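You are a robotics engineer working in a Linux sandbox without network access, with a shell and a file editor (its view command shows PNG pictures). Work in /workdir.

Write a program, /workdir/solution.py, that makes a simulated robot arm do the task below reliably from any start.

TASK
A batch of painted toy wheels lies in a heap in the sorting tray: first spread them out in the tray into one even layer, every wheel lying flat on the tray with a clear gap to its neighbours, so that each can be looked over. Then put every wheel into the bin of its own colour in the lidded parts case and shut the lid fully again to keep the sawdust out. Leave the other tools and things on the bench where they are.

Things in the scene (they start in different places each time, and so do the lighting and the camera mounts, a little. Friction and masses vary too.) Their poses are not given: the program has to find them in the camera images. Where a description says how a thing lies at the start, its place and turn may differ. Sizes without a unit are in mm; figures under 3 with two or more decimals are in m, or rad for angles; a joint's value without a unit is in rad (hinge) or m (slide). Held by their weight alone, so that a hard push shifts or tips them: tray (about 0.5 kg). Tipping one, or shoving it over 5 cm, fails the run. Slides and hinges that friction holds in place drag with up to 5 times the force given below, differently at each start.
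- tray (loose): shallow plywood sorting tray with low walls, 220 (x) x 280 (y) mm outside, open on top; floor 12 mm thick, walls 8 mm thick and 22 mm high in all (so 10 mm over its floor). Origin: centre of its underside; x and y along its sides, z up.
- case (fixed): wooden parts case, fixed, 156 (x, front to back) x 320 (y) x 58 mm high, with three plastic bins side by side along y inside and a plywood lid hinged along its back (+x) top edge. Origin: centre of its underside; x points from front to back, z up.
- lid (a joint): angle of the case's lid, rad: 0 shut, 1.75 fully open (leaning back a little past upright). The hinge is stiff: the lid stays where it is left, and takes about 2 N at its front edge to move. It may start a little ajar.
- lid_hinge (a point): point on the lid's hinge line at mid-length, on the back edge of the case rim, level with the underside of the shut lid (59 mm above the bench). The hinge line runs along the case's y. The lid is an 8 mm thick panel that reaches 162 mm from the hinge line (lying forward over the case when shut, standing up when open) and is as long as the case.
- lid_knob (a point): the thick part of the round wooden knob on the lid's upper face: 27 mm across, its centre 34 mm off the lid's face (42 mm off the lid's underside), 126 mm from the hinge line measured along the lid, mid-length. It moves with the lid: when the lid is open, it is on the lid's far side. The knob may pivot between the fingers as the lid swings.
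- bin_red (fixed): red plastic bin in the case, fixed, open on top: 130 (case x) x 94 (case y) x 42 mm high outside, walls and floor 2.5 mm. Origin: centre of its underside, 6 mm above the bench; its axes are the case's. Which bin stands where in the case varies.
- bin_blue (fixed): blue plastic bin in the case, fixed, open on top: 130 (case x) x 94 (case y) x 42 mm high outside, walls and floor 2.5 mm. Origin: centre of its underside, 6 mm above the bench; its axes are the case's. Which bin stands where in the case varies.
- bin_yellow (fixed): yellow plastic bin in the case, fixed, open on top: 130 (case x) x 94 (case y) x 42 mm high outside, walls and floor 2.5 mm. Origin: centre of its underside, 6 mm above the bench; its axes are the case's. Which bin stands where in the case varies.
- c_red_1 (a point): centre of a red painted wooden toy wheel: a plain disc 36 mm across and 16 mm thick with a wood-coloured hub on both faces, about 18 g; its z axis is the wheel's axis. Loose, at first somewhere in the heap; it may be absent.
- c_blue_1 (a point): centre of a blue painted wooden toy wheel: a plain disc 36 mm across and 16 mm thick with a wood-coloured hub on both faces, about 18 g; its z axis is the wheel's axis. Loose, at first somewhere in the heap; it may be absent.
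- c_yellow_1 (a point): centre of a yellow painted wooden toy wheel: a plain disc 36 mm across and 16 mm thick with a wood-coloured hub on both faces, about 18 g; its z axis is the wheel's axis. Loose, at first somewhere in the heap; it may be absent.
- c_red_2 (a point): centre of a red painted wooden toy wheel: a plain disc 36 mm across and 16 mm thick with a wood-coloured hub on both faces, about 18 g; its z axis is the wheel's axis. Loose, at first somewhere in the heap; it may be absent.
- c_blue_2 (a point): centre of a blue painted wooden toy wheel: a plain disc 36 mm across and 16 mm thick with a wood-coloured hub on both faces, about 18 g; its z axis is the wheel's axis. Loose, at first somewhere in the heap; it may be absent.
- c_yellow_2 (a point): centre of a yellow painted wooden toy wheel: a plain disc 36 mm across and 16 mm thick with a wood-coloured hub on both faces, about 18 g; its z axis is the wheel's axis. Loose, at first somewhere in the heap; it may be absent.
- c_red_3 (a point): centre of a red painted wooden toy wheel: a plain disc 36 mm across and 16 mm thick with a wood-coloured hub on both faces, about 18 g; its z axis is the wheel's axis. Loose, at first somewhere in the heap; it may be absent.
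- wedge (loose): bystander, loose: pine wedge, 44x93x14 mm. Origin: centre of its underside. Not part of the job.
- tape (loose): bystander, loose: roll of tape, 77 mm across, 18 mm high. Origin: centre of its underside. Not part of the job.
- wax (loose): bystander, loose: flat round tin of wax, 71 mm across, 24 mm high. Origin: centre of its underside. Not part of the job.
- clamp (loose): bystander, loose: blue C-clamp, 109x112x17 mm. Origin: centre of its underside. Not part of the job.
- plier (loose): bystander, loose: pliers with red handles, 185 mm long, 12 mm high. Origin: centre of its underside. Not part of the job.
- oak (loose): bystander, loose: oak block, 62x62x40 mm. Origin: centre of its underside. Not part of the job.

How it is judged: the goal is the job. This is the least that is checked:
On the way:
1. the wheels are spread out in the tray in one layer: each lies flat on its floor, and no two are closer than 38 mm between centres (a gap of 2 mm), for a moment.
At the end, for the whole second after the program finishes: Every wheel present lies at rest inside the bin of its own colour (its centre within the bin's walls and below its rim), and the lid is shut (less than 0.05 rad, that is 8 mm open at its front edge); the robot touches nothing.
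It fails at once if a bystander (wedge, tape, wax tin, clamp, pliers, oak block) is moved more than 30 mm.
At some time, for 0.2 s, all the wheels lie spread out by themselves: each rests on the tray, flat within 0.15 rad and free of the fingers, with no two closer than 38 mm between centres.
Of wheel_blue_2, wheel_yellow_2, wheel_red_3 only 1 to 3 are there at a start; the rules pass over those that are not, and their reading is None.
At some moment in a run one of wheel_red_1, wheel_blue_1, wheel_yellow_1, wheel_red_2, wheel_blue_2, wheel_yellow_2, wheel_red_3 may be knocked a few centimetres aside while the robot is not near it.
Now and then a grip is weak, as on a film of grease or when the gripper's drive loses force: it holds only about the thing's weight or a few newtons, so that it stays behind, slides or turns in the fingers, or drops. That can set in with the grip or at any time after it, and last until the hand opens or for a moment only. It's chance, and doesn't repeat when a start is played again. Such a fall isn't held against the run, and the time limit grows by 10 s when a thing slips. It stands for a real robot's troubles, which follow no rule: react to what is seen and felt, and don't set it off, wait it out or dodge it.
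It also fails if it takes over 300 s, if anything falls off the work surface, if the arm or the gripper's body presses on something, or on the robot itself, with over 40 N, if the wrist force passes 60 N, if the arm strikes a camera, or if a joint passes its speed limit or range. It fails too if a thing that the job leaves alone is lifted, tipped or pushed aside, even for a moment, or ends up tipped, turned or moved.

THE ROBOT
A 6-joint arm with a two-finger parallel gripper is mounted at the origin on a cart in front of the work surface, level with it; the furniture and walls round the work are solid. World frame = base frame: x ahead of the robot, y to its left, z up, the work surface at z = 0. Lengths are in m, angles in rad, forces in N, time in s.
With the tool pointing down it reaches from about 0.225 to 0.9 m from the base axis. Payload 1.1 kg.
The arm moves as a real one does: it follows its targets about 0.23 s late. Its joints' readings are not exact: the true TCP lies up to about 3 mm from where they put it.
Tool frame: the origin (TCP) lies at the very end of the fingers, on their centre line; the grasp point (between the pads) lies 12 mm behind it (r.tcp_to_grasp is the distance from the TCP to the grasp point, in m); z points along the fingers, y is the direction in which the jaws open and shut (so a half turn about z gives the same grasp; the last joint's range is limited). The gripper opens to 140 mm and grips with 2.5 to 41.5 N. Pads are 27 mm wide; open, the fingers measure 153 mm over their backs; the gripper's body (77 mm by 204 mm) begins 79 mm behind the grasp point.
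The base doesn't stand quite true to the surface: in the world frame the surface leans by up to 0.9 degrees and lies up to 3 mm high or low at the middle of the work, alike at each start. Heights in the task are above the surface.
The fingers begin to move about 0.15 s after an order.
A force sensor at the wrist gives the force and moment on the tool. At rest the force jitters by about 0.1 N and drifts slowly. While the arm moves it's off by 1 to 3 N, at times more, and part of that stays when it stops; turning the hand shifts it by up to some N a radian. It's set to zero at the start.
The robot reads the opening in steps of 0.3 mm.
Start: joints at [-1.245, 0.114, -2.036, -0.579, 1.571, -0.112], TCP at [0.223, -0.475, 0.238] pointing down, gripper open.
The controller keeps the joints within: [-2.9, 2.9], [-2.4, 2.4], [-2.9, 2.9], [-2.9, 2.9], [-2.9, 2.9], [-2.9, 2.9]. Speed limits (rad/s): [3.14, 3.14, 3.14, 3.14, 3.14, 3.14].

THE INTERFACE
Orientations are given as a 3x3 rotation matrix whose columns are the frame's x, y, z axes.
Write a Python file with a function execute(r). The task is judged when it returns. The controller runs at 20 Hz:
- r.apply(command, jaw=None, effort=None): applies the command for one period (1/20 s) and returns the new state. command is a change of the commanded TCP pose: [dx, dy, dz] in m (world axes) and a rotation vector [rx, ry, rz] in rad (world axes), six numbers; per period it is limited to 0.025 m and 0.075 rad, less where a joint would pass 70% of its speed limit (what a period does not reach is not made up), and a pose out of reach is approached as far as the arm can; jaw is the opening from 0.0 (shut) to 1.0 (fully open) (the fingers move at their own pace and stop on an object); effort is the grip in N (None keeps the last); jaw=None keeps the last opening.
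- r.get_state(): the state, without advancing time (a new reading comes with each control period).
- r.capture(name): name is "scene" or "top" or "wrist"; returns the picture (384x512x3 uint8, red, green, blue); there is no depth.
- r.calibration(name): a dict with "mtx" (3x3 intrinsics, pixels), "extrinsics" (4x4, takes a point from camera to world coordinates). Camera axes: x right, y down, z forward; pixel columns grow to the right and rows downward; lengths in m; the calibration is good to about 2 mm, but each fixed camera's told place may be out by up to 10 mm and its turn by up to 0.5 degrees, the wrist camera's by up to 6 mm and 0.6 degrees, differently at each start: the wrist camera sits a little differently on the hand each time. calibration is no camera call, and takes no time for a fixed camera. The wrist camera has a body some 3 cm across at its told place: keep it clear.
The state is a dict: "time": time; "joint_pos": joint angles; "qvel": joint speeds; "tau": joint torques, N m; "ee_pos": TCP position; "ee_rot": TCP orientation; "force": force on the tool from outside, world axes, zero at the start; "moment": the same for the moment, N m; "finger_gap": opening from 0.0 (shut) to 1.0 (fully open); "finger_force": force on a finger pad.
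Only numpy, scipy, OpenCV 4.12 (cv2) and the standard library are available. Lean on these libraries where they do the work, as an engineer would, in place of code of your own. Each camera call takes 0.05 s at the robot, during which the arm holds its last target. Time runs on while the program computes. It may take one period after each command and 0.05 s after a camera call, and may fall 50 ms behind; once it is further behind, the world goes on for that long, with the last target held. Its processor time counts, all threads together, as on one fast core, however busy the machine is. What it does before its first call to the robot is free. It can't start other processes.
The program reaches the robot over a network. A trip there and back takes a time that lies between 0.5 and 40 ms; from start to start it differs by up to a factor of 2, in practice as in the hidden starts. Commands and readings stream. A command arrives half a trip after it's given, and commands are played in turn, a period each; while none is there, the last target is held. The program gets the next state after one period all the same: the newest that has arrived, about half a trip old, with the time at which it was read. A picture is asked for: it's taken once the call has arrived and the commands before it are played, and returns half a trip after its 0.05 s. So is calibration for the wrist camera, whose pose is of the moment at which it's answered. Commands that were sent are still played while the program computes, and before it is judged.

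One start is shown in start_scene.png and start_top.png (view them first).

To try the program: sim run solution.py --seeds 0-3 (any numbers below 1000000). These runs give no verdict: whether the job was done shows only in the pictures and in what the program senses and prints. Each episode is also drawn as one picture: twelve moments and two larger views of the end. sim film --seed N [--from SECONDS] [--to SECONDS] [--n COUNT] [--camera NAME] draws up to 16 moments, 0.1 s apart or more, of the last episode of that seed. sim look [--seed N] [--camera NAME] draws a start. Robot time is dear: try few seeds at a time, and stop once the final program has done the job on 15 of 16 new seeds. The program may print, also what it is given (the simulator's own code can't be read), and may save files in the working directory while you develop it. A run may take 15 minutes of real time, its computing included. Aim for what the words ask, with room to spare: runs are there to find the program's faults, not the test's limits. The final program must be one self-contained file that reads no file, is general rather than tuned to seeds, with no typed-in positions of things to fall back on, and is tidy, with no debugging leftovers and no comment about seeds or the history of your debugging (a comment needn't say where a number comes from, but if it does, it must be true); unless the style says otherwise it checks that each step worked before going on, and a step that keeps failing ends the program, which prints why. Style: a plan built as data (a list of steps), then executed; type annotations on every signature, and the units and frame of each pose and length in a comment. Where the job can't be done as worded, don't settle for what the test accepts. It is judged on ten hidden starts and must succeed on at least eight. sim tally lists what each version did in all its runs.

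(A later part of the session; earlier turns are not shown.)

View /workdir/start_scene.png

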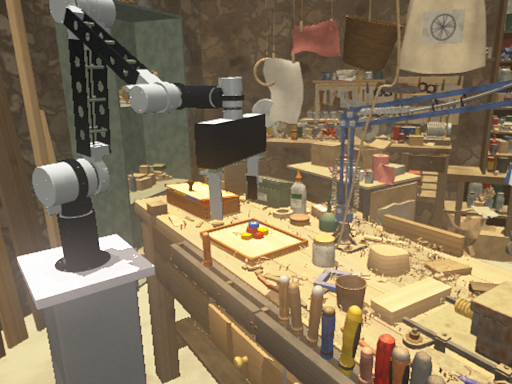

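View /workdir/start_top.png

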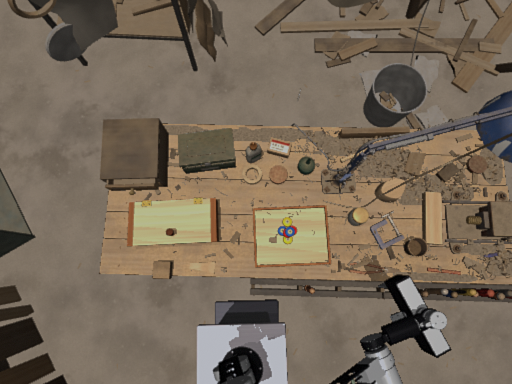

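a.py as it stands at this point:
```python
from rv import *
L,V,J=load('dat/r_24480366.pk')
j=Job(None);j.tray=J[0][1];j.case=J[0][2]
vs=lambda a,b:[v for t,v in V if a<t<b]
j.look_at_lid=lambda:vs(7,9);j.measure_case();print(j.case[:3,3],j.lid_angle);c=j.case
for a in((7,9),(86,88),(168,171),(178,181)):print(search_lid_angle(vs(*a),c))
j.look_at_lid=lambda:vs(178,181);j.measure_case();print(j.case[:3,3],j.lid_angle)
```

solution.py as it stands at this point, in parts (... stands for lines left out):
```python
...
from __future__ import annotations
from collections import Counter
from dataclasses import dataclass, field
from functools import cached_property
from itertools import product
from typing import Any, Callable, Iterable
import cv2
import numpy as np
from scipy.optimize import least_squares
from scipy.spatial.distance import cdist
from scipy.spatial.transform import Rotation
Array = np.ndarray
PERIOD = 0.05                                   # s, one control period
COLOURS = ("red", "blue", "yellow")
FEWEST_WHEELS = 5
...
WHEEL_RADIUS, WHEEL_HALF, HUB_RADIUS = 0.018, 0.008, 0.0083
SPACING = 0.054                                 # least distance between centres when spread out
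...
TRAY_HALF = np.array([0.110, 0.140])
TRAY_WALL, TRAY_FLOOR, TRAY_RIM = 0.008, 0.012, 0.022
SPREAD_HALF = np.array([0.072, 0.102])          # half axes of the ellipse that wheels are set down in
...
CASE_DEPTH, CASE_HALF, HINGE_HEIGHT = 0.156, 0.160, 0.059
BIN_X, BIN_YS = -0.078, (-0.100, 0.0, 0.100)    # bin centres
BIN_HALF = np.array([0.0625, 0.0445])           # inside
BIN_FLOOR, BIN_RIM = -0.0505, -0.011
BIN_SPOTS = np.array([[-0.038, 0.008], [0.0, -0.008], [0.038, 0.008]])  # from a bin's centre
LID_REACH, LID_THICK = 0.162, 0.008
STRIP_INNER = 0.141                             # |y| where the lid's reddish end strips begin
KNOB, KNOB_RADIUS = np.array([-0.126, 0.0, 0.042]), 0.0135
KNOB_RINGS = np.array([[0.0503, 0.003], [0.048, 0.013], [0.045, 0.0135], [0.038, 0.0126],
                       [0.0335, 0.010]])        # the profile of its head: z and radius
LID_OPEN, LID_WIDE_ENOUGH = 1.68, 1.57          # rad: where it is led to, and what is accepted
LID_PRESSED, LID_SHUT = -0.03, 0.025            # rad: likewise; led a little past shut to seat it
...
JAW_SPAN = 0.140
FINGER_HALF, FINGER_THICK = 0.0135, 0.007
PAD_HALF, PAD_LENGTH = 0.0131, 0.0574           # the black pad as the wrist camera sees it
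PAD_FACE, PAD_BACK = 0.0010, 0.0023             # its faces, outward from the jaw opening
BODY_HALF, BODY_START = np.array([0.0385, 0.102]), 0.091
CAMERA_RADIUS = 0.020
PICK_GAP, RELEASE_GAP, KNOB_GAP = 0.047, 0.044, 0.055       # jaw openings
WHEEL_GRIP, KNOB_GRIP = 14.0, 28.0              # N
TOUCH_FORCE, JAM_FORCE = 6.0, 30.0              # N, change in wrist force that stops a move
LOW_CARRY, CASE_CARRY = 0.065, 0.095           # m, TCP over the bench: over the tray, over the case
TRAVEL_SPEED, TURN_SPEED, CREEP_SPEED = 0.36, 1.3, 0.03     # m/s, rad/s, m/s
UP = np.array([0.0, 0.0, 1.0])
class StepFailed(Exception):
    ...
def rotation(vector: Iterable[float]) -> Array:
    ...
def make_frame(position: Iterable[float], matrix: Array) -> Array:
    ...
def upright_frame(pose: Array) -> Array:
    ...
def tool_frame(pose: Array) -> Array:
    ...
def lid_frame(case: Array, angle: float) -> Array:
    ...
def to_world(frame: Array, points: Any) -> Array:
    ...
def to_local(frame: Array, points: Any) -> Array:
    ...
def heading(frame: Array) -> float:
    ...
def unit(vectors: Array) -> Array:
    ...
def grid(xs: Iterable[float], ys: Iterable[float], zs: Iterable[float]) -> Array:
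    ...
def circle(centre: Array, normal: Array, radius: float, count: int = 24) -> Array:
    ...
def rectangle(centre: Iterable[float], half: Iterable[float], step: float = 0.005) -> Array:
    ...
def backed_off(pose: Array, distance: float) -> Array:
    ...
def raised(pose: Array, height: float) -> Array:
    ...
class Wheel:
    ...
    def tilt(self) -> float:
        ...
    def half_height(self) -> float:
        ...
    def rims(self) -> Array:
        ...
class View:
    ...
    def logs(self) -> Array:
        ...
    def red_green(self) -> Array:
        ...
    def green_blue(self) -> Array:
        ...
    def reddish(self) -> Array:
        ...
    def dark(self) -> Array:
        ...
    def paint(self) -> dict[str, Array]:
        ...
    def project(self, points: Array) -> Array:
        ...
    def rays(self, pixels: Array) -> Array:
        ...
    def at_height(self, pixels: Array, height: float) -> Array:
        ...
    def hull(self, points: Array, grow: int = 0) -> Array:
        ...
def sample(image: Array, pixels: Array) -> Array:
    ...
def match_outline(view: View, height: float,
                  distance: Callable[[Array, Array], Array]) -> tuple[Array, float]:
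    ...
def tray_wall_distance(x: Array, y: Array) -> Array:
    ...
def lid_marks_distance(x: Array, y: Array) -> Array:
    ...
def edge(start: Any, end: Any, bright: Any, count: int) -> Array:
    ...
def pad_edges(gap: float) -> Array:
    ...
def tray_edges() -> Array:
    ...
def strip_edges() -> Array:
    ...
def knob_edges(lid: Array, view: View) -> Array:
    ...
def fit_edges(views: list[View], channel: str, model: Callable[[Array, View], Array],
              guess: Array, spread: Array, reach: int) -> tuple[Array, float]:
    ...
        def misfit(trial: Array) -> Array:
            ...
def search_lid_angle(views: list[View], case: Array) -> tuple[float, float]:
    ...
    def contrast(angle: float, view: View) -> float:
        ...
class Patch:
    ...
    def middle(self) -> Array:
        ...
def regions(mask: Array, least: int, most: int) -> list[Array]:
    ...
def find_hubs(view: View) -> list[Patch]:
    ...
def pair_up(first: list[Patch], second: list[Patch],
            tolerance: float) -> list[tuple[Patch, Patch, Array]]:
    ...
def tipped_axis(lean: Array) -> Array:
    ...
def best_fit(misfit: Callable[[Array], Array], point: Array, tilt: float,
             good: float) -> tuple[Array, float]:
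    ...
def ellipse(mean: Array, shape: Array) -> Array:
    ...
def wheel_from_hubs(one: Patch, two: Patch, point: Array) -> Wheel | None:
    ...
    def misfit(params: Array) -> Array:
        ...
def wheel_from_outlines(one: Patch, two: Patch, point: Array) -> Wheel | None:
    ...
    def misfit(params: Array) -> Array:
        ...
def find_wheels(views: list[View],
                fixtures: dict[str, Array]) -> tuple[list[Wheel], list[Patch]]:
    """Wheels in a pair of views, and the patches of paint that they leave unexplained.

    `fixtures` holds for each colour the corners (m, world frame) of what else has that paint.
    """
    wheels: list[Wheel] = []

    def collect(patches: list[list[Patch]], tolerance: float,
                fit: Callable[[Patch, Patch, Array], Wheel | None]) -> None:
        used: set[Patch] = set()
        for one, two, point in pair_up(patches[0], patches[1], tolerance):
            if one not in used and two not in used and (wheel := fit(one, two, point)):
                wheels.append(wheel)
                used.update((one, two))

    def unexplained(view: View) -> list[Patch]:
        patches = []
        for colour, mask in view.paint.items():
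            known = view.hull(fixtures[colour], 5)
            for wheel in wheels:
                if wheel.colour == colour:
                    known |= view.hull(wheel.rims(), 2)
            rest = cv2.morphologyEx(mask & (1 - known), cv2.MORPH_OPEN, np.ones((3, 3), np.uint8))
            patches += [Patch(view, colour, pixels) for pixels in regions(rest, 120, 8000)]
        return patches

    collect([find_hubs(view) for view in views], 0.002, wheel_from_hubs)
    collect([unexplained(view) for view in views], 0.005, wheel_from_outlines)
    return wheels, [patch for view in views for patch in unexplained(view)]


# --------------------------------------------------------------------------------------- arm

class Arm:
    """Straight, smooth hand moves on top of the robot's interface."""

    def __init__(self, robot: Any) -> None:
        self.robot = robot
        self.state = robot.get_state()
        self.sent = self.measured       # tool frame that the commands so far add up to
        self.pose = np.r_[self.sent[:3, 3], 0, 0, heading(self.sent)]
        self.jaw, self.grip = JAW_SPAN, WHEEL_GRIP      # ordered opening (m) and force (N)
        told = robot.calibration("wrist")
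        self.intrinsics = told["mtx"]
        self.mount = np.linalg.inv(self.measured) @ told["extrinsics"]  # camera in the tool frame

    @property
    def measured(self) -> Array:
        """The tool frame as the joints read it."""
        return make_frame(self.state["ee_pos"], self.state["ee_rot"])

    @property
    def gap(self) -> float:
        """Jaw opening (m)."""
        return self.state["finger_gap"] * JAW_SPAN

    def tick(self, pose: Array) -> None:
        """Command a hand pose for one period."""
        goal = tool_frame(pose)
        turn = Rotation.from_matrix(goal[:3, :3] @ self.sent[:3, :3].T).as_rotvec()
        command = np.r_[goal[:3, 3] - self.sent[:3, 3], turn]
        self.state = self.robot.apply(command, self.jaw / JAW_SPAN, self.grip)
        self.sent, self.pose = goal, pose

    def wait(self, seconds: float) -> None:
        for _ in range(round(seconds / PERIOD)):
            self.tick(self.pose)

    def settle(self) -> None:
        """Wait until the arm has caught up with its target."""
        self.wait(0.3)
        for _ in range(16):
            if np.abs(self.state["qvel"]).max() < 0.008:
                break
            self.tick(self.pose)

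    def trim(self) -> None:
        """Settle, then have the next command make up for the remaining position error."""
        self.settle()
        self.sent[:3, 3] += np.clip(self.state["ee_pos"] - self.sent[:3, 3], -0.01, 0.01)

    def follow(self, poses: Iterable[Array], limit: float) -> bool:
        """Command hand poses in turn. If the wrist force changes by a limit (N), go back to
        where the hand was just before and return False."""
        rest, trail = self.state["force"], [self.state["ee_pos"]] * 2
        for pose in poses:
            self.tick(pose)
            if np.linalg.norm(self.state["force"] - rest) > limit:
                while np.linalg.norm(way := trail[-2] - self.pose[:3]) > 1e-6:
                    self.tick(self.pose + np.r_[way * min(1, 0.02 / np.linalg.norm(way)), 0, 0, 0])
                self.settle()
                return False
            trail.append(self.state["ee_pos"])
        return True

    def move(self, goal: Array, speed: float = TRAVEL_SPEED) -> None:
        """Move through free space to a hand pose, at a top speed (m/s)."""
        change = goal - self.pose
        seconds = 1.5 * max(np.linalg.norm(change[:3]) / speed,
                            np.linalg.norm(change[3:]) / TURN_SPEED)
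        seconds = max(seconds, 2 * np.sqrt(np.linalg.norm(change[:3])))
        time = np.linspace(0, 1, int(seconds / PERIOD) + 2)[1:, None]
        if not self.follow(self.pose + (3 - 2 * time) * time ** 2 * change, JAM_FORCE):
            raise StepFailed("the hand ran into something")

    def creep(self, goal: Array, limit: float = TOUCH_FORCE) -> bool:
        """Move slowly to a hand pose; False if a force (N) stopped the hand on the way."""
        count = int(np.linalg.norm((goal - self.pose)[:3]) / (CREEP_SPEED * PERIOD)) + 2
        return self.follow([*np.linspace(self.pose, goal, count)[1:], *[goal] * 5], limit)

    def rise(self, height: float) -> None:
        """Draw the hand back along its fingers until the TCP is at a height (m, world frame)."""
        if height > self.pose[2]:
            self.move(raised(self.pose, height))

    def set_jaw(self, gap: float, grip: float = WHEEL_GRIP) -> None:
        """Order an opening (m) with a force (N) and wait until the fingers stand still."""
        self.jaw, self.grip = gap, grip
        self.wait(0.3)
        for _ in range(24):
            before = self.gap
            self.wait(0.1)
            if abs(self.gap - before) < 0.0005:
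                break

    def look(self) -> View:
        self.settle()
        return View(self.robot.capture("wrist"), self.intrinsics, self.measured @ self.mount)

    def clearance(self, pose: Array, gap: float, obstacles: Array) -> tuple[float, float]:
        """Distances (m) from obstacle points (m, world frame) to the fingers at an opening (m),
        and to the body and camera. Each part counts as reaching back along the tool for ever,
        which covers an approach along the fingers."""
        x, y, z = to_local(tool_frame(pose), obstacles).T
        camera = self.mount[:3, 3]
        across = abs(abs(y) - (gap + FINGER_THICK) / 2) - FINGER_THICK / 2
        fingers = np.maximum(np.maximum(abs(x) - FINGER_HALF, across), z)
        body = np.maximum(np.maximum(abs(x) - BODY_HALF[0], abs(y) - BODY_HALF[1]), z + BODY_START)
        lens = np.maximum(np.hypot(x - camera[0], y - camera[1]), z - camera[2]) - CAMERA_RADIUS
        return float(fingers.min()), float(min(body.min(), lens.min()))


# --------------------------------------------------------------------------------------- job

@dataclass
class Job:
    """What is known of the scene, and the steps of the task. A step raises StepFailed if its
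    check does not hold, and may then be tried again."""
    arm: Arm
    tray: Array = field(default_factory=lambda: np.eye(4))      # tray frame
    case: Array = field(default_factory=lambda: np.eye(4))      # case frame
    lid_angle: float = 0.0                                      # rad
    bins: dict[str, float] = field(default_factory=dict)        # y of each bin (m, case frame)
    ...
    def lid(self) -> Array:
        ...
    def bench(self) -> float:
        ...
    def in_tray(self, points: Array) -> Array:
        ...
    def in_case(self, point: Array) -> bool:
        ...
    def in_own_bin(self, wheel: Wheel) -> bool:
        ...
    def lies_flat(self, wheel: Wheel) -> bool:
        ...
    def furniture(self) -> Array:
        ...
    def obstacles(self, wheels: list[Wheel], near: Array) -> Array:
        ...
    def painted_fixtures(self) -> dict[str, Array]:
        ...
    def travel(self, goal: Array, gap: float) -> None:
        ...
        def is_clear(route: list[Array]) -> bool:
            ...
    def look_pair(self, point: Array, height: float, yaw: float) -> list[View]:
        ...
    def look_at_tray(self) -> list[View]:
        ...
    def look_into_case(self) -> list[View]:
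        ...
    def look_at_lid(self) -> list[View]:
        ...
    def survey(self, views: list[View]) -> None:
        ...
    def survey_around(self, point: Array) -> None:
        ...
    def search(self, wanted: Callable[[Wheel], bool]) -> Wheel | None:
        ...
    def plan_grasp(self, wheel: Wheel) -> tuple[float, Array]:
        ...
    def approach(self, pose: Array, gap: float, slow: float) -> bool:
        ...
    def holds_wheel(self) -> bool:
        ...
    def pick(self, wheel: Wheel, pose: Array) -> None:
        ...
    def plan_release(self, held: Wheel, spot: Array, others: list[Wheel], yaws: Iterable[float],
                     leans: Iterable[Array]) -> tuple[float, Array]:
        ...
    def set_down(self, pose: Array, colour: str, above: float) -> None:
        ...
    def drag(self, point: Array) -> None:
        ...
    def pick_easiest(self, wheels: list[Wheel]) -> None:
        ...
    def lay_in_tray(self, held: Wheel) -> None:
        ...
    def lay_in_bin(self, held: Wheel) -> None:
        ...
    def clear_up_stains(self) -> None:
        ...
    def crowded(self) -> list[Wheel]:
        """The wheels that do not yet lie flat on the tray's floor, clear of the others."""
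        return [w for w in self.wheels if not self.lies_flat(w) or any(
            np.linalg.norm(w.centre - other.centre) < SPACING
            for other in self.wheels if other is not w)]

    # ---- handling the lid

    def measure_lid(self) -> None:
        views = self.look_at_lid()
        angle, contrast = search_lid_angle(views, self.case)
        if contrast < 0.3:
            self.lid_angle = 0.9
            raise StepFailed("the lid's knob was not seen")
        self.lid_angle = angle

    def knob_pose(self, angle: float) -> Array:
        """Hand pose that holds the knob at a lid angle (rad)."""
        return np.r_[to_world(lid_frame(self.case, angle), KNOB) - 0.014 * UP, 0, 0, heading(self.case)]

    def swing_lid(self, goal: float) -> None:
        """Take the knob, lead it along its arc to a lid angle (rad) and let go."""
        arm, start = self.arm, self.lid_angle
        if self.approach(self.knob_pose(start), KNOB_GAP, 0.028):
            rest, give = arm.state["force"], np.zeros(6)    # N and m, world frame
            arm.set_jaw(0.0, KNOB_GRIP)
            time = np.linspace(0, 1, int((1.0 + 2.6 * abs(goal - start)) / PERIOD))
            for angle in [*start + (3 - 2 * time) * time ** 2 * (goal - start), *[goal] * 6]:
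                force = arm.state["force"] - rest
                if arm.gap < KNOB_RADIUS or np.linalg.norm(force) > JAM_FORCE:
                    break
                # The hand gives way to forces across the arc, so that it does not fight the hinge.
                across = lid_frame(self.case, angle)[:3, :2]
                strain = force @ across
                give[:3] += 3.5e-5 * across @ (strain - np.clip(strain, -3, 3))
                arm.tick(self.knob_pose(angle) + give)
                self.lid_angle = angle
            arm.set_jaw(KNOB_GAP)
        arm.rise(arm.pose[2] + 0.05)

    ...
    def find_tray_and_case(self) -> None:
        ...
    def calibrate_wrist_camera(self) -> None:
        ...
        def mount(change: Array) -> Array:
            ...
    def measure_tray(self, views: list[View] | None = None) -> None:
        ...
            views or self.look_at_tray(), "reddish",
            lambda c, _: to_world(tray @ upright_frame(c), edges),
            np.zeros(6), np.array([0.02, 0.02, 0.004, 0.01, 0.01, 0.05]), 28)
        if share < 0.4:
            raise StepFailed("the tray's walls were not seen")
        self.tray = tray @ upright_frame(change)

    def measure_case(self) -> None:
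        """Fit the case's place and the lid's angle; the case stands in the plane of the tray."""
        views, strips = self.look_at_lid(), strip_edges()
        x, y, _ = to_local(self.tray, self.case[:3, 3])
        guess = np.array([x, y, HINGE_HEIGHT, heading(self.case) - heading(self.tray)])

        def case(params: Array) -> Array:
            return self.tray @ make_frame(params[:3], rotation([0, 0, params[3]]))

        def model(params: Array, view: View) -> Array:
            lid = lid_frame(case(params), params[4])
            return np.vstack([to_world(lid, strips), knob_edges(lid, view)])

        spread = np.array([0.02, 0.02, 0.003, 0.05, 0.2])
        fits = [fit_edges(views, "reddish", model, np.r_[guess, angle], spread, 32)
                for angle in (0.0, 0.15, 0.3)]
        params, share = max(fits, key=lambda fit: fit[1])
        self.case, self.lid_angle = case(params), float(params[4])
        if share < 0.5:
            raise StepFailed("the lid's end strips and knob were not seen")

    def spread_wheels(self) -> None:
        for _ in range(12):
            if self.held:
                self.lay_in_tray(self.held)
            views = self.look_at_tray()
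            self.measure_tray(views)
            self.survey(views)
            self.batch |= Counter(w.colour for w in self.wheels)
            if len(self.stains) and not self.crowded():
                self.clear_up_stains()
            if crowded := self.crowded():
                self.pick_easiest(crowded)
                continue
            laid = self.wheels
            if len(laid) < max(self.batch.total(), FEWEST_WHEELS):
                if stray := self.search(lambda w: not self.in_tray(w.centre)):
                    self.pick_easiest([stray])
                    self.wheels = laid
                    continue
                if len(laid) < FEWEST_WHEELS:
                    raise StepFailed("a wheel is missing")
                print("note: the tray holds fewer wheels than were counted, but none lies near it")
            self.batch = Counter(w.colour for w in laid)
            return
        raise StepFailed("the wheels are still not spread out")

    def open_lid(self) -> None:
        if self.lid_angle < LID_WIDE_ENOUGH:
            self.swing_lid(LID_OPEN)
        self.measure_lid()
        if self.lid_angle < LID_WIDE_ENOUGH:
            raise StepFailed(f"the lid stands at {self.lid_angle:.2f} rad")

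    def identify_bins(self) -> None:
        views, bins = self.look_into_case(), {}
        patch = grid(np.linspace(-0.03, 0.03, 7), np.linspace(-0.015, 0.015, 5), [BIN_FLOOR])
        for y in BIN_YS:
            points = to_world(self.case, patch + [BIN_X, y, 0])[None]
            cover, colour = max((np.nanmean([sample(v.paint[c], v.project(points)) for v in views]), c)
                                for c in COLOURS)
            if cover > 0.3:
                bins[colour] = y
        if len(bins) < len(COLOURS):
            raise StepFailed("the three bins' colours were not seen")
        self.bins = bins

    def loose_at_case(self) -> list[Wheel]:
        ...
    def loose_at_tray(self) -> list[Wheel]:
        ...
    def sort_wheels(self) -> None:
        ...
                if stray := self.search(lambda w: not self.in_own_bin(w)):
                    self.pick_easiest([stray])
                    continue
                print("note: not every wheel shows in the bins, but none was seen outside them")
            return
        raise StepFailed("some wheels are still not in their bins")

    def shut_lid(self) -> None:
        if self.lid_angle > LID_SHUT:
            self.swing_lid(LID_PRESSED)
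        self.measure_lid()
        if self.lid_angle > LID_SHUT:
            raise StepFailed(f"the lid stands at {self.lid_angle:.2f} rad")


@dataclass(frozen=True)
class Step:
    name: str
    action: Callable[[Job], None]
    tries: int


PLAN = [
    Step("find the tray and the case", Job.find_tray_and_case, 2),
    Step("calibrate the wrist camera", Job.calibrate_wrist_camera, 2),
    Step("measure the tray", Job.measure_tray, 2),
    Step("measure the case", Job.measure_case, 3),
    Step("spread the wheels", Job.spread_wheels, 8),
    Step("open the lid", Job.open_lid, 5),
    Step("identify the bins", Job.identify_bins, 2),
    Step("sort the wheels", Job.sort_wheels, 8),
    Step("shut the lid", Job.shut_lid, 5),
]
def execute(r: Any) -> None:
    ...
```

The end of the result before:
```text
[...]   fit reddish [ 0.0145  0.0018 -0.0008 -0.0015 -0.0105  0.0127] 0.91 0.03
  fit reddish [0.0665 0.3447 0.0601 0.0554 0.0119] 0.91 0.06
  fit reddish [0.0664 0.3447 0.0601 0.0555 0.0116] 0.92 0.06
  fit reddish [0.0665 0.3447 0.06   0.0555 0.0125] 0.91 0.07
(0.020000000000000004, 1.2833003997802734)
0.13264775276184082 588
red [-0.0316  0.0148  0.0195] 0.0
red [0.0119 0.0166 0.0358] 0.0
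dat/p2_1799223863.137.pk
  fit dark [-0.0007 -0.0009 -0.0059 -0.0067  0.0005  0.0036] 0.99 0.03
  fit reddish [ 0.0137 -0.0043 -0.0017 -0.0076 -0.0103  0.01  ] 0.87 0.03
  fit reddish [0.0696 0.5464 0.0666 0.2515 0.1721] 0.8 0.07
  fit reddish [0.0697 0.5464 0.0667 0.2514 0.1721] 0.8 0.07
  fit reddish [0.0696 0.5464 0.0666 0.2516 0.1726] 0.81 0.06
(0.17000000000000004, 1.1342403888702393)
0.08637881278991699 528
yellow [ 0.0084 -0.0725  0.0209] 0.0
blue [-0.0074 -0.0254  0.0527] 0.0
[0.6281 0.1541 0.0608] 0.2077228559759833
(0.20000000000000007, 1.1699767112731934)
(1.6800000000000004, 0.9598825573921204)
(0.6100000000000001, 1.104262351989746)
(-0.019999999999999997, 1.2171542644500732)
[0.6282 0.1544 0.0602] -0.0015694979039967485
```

```bash
cd /workdir; cat > ed.py <<'E'
s=open('solution.py').read()
def rep(a,b):
    global s
    assert s.count(a)==1,(s.count(a),a); s=s.replace(a,b)
def between(a,b,new):
    global s
    i=s.index(a);j=s.index(b,i); s=s[:i]+new+s[j:]
def save(): open('solution.py','w').write(s)
E
cat > a.py <<'E'
exec(open('ed.py').read())
between("    def measure_case","    def spread_wheels",'''    def measure_case(self) -> None:
        self.fit_case(self.look_at_lid(), (0.0, 0.15, 0.3), 32)

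''')
between("    def measure_lid","    def knob_pose",'''    def fit_case(self, views: list[View], angles: Iterable[float], reach: int) -> None:
        """Fit the case's place and the angle of its nearly shut lid, from some first guesses at
        that angle (rad) and with a search range (px). The case stands in the tray's plane."""
        strips, (x, y, _) = strip_edges(), to_local(self.tray, self.case[:3, 3])
        guess = np.array([x, y, HINGE_HEIGHT, heading(self.case) - heading(self.tray)])

        def case(params: Array) -> Array:
            return self.tray @ make_frame(params[:3], rotation([0, 0, params[3]]))

        def model(params: Array, view: View) -> Array:
            lid = lid_frame(case(params), params[4])
            return np.vstack([to_world(lid, strips), knob_edges(lid, view)])

        spread = np.array([0.02, 0.02, 0.004, 0.05, 0.2])
        fits = [fit_edges(views, "reddish", model, np.r_[guess, a], spread, reach) for a in angles]
        params, share = max(fits, key=lambda fit: fit[1])
        self.case, self.lid_angle = case(params), float(params[4])
        if share < 0.45:
            raise StepFailed("the lid's end strips and knob were not seen")

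    def measure_lid(self) -> None:
        """Find the lid's angle; nearly shut, it is refined by a fit to the whole lid."""
        views = self.look_at_lid()
        angle, contrast = search_lid_angle(views, self.case)
        if contrast < 0.3:
            self.lid_angle = LID_OPEN / 2       # the next look is from where any angle shows
            raise StepFailed("the lid's knob was not seen")
        self.lid_angle = angle
        if angle < 0.15:
            self.fit_case(views, [angle], 10)

''')
between("    def open_lid","    def identify_bins",'''    def lead_lid(self, goal: float, is_there: Callable[[float], bool]) -> None:
        """Swing the lid to an angle (rad) and check the angle at which it is then seen."""
        if not self.lid_known:
            self.measure_lid()
        if not is_there(self.lid_angle):
            self.swing_lid(goal)
            self.measure_lid()
        if not is_there(self.lid_angle):
            raise StepFailed(f"the lid stands at {self.lid_angle:.2f} rad")

    def open_lid(self) -> None:
        self.lead_lid(LID_OPEN, lambda angle: angle > LID_WIDE_ENOUGH)

''')
between("    def shut_lid","@dataclass(frozen",'''    def shut_lid(self) -> None:
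        self.lead_lid(LID_PRESSED, lambda angle: angle < LID_SHUT)


''')
rep("        self.lid_angle = angle\n        if angle < 0.15:\n            self.fit_case(views, [angle], 10)\n","        self.lid_angle = angle\n        if angle < 0.15:\n            self.fit_case(views, [angle], 10)\n        self.lid_known = True\n")
rep("        arm, start = self.arm, self.lid_angle\n","        arm, start, self.lid_known = self.arm, self.lid_angle, False\n")
rep("    bins: dict[str","    lid_known: bool = True                                      # False from a swing to the next look\n    bins: dict[str")
save()
E
python3 a.py; cat solution.py dbg.py > dev.py; sim run dev.py --seeds 4,9,11 | grep -v "fit dark"
```

```text
seed 4: ran (107.92 s, 1.36 s of it while the program computed)
  peaks (forces smoothed over 0.04 s; joint_speed as a share of its limit): {'wrist_N': 30.88, 'joint_speed': 0.42}
  printed:
      0.0 s  find the tray and the case: done
      3.5 s  calibrate the wrist camera: done
       fit reddish [ 0.0139 -0.0049 -0.0013 -0.0014 -0.0092  0.0097] 0.98
      5.2 s  measure the tray: done
       fit reddish [0.0702 0.5471 0.0635 0.2473 0.1684] 0.85
       fit reddish [0.0702 0.5471 0.0635 0.2472 0.1685] 0.84
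       fit reddish [0.0702 0.5471 0.0635 0.2473 0.1688] 0.85
      9.2 s  measure the case: done
       fit reddish [-0.      0.     -0.     -0.0004  0.0003 -0.0001] 0.97
      [13.5] y[8,-72,20] b[-8,-25,52] stains 461
      [23.1] y[8,-72,20] r[-6,-31,36] b[-32,96,19] stains 428
      [33.1] y[-13,-11,20] b[-33,96,19] r[64,56,20] r[-20,-47,21] y[8,-72,21] b[15,-35,20] stains 0
      [44.3] y[-73,31,21] y[-13,-11,20] r[-20,-47,20] b[-33,95,20] r[64,56,20] b[16,-35,21] stains 0
      [54.3] y[-73,31,20] r[-47,-81,20] b[-33,95,20] b[15,-36,20] y[-13,-11,20] r[64,56,20] stains 0
      [63.9] y[-73,31,20] y[-13,-11,20] r[-47,-81,19] b[-33,96,19] b[40,-89,21] r[64,56,20] stains 0
     63.9 s  spread the wheels: done
      [74.0] swung 1.57
       search [1.45  1.011]
      [76.6] lid 1.45
     76.6 s  open the lid, try 1: the lid stands at 1.45 rad
      [81.8] swung 1.531
       search [1.45  0.983]
      [84.1] lid 1.45
     84.1 s  open the lid, try 2: the lid stands at 1.45 rad
      [89.2] swung 1.531
       search [1.45  0.988]
      [91.5] lid 1.45
     91.5 s  open the lid, try 3: the lid stands at 1.45 rad
      [96.7] swung 1.531
       search [1.45  0.982]
      [99.0] lid 1.45
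     99.0 s  open the lid, try 4: the lid stands at 1.45 rad
      [104.1] swung 1.531
       search [1.45 0.99]
      [106.4] lid 1.45
    106.4 s  open the lid, try 5: the lid stands at 1.45 rad
    stopped: could not open the lid
      saved dat/r_24730329.pk
seed 9: ran (170.67 s, 1.24 s of it while the program computed)
  peaks (forces smoothed over 0.04 s; joint_speed as a share of its limit): {'wrist_N': 26.74, 'joint_speed': 0.47}
  printed:
      0.0 s  find the tray and the case: done
      3.8 s  calibrate the wrist camera: done
       fit reddish [-0.0081 -0.008  -0.0008 -0.0041 -0.0136  0.0122] 0.96
      5.5 s  measure the tray: done
       fit reddish [0.143  0.3588 0.062  0.0171 0.1826] 0.77
       fit reddish [0.143  0.3588 0.0619 0.017  0.1832] 0.78
       fit reddish [0.143  0.3588 0.0619 0.0172 0.1834] 0.77
      8.9 s  measure the case: done
       fit reddish [-0.      0.0001 -0.     -0.0018  0.001  -0.0002] 0.96
      [12.6] b[-12,59,52] stains 431
      [22.4] r[-10,52,37] b[-31,-98,21] stains 423
      [32.3] b[-31,-98,22] b[-25,36,21] y[11,47,20] r[-17,73,21] r[57,-65,21] stains 0
      [43.6] b[-25,36,21] y[11,47,21] r[57,-66,21] stains 357
      [53.1] b[-64,55,20] b[-67,-66,21] y[11,47,21] r[57,-66,21] stains 158
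      [55.8] b[-64,55,20] r[-77,-23,21] b[-67,-66,21] y[11,47,21] stains 0
      [65.7] b[-64,55,21] b[-32,-97,22] y[11,47,21] r[57,-66,21] stains 139
      [68.3] r[-77,-24,21] b[-64,55,21] b[-32,-97,21] y[11,47,21] stains 19
     68.3 s  spread the wheels: done
      [79.2] swung 1.68
       search [1.64  0.749]
      [82.0] lid 1.64
     82.0 s  open the lid: done
     84.9 s  identify the bins: done
      [86.5]  stains 35
      [89.7] b[-64,55,22] y[11,47,21] b[-32,-97,20] r[57,-66,20] stains 147
      [101.3] b[-32,-97,21] y[11,47,20] r[57,-66,20] stains 133
      [112.1] b[-32,-97,21] r[57,-66,21] stains 132
      [124.7] b[-32,-97,21] stains 138
      [137.0]  stains 129
      [139.5] r[-77,-24,21] stains 0
      [151.9]  stains 0
      [155.4] b[-115,8,-41] r[-116,108,-41] y[-115,-93,-41] r[-77,92,-41] b[-77,-8,-42] stains 0
    155.4 s  sort the wheels: done
      [166.6] swung -0.03
       search [0.02 0.92]
       fit reddish [0.1436 0.359  0.062  0.0171 0.0003] 0.82
      [169.1] lid 0.0
    169.1 s  shut the lid: done
      saved dat/r_24784985.pk
seed 11: ran (164.27 s, 1.24 s of it while the program computed)
  peaks (forces smoothed over 0.04 s; joint_speed as a share of its limit): {'wrist_N': 27.27, 'joint_speed': 0.48}
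  printed:
      0.0 s  find the tray and the case: done
      3.9 s  calibrate the wrist camera: done
       fit reddish [ 0.0149  0.001  -0.0003  0.002  -0.0117  0.0125] 0.98
      5.6 s  measure the tray: done
       fit reddish [0.0669 0.3451 0.0584 0.0533 0.0152] 0.91
       fit reddish [0.0667 0.3452 0.059  0.0553 0.0089] 0.92
       fit reddish [0.0667 0.3452 0.059  0.0553 0.0091] 0.92
      9.0 s  measure the case: done
       fit reddish [ 0.0001 -0.     -0.      0.0008  0.001   0.0001] 0.97
      [12.6] r[-32,15,20] r[38,19,20]0.54 r[12,17,36] stains 304
      [22.4] r[-32,15,20] r[-31,-98,20] b[0,36,19] r[33,18,19] y[2,-2,20] stains 0
      [32.4] y[2,-2,20] b[0,36,19] r[33,18,20] stains 565
      [43.2] r[33,19,19] b[-33,96,19] r[15,-79,20] y[2,-2,20] r[51,-73,20] stains 0
      [52.9] r[-32,-97,21] b[-33,96,19] y[2,-2,20] r[33,19,20] r[51,-73,21] stains 0
      [62.7] r[-32,-97,20] y[-72,-17,20] r[33,18,20] b[-33,96,19] r[51,-73,21] stains 0
     62.7 s  spread the wheels: done
      [73.5] swung 1.68
       search [1.63  0.994]
      [76.2] lid 1.63
     76.2 s  open the lid: done
     79.1 s  identify the bins: done
      [80.8]  stains 144
      [83.9] y[-72,-17,20] r[-32,-97,20] b[-33,96,19] r[33,19,20] r[51,-73,20] stains 0
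      [95.1] r[33,19,19] r[-32,-97,19] b[-33,96,19] r[51,-73,19] stains 0
      [107.9] b[-33,96,19] r[-32,-98,19] r[51,-73,20] stains 0
      [120.5] b[-33,96,19] r[-32,-97,19] stains 0
      [132.0] r[-32,-97,19] stains 0
      [145.5]  stains 0
      [148.9] r[-77,93,-39] b[-115,8,-40] r[-116,109,-40] y[-114,-92,-40] r[-37,109,-39] stains 0
    148.9 s  sort the wheels: done
      [160.1] swung -0.03
       search [-0.01   1.274]
       fit reddish [ 0.0667  0.3453  0.0593  0.0553 -0.0015] 0.87
      [162.7] lid -0.001
    162.7 s  shut the lid: done
      saved dat/r_24772546.pk
seed 4 drawn, picture: /workdir/pics/film_9_4.png
seed 9 drawn, picture: /workdir/pics/film_9_9.png
seed 11 drawn, picture: /workdir/pics/film_9_11.png
3 run
```

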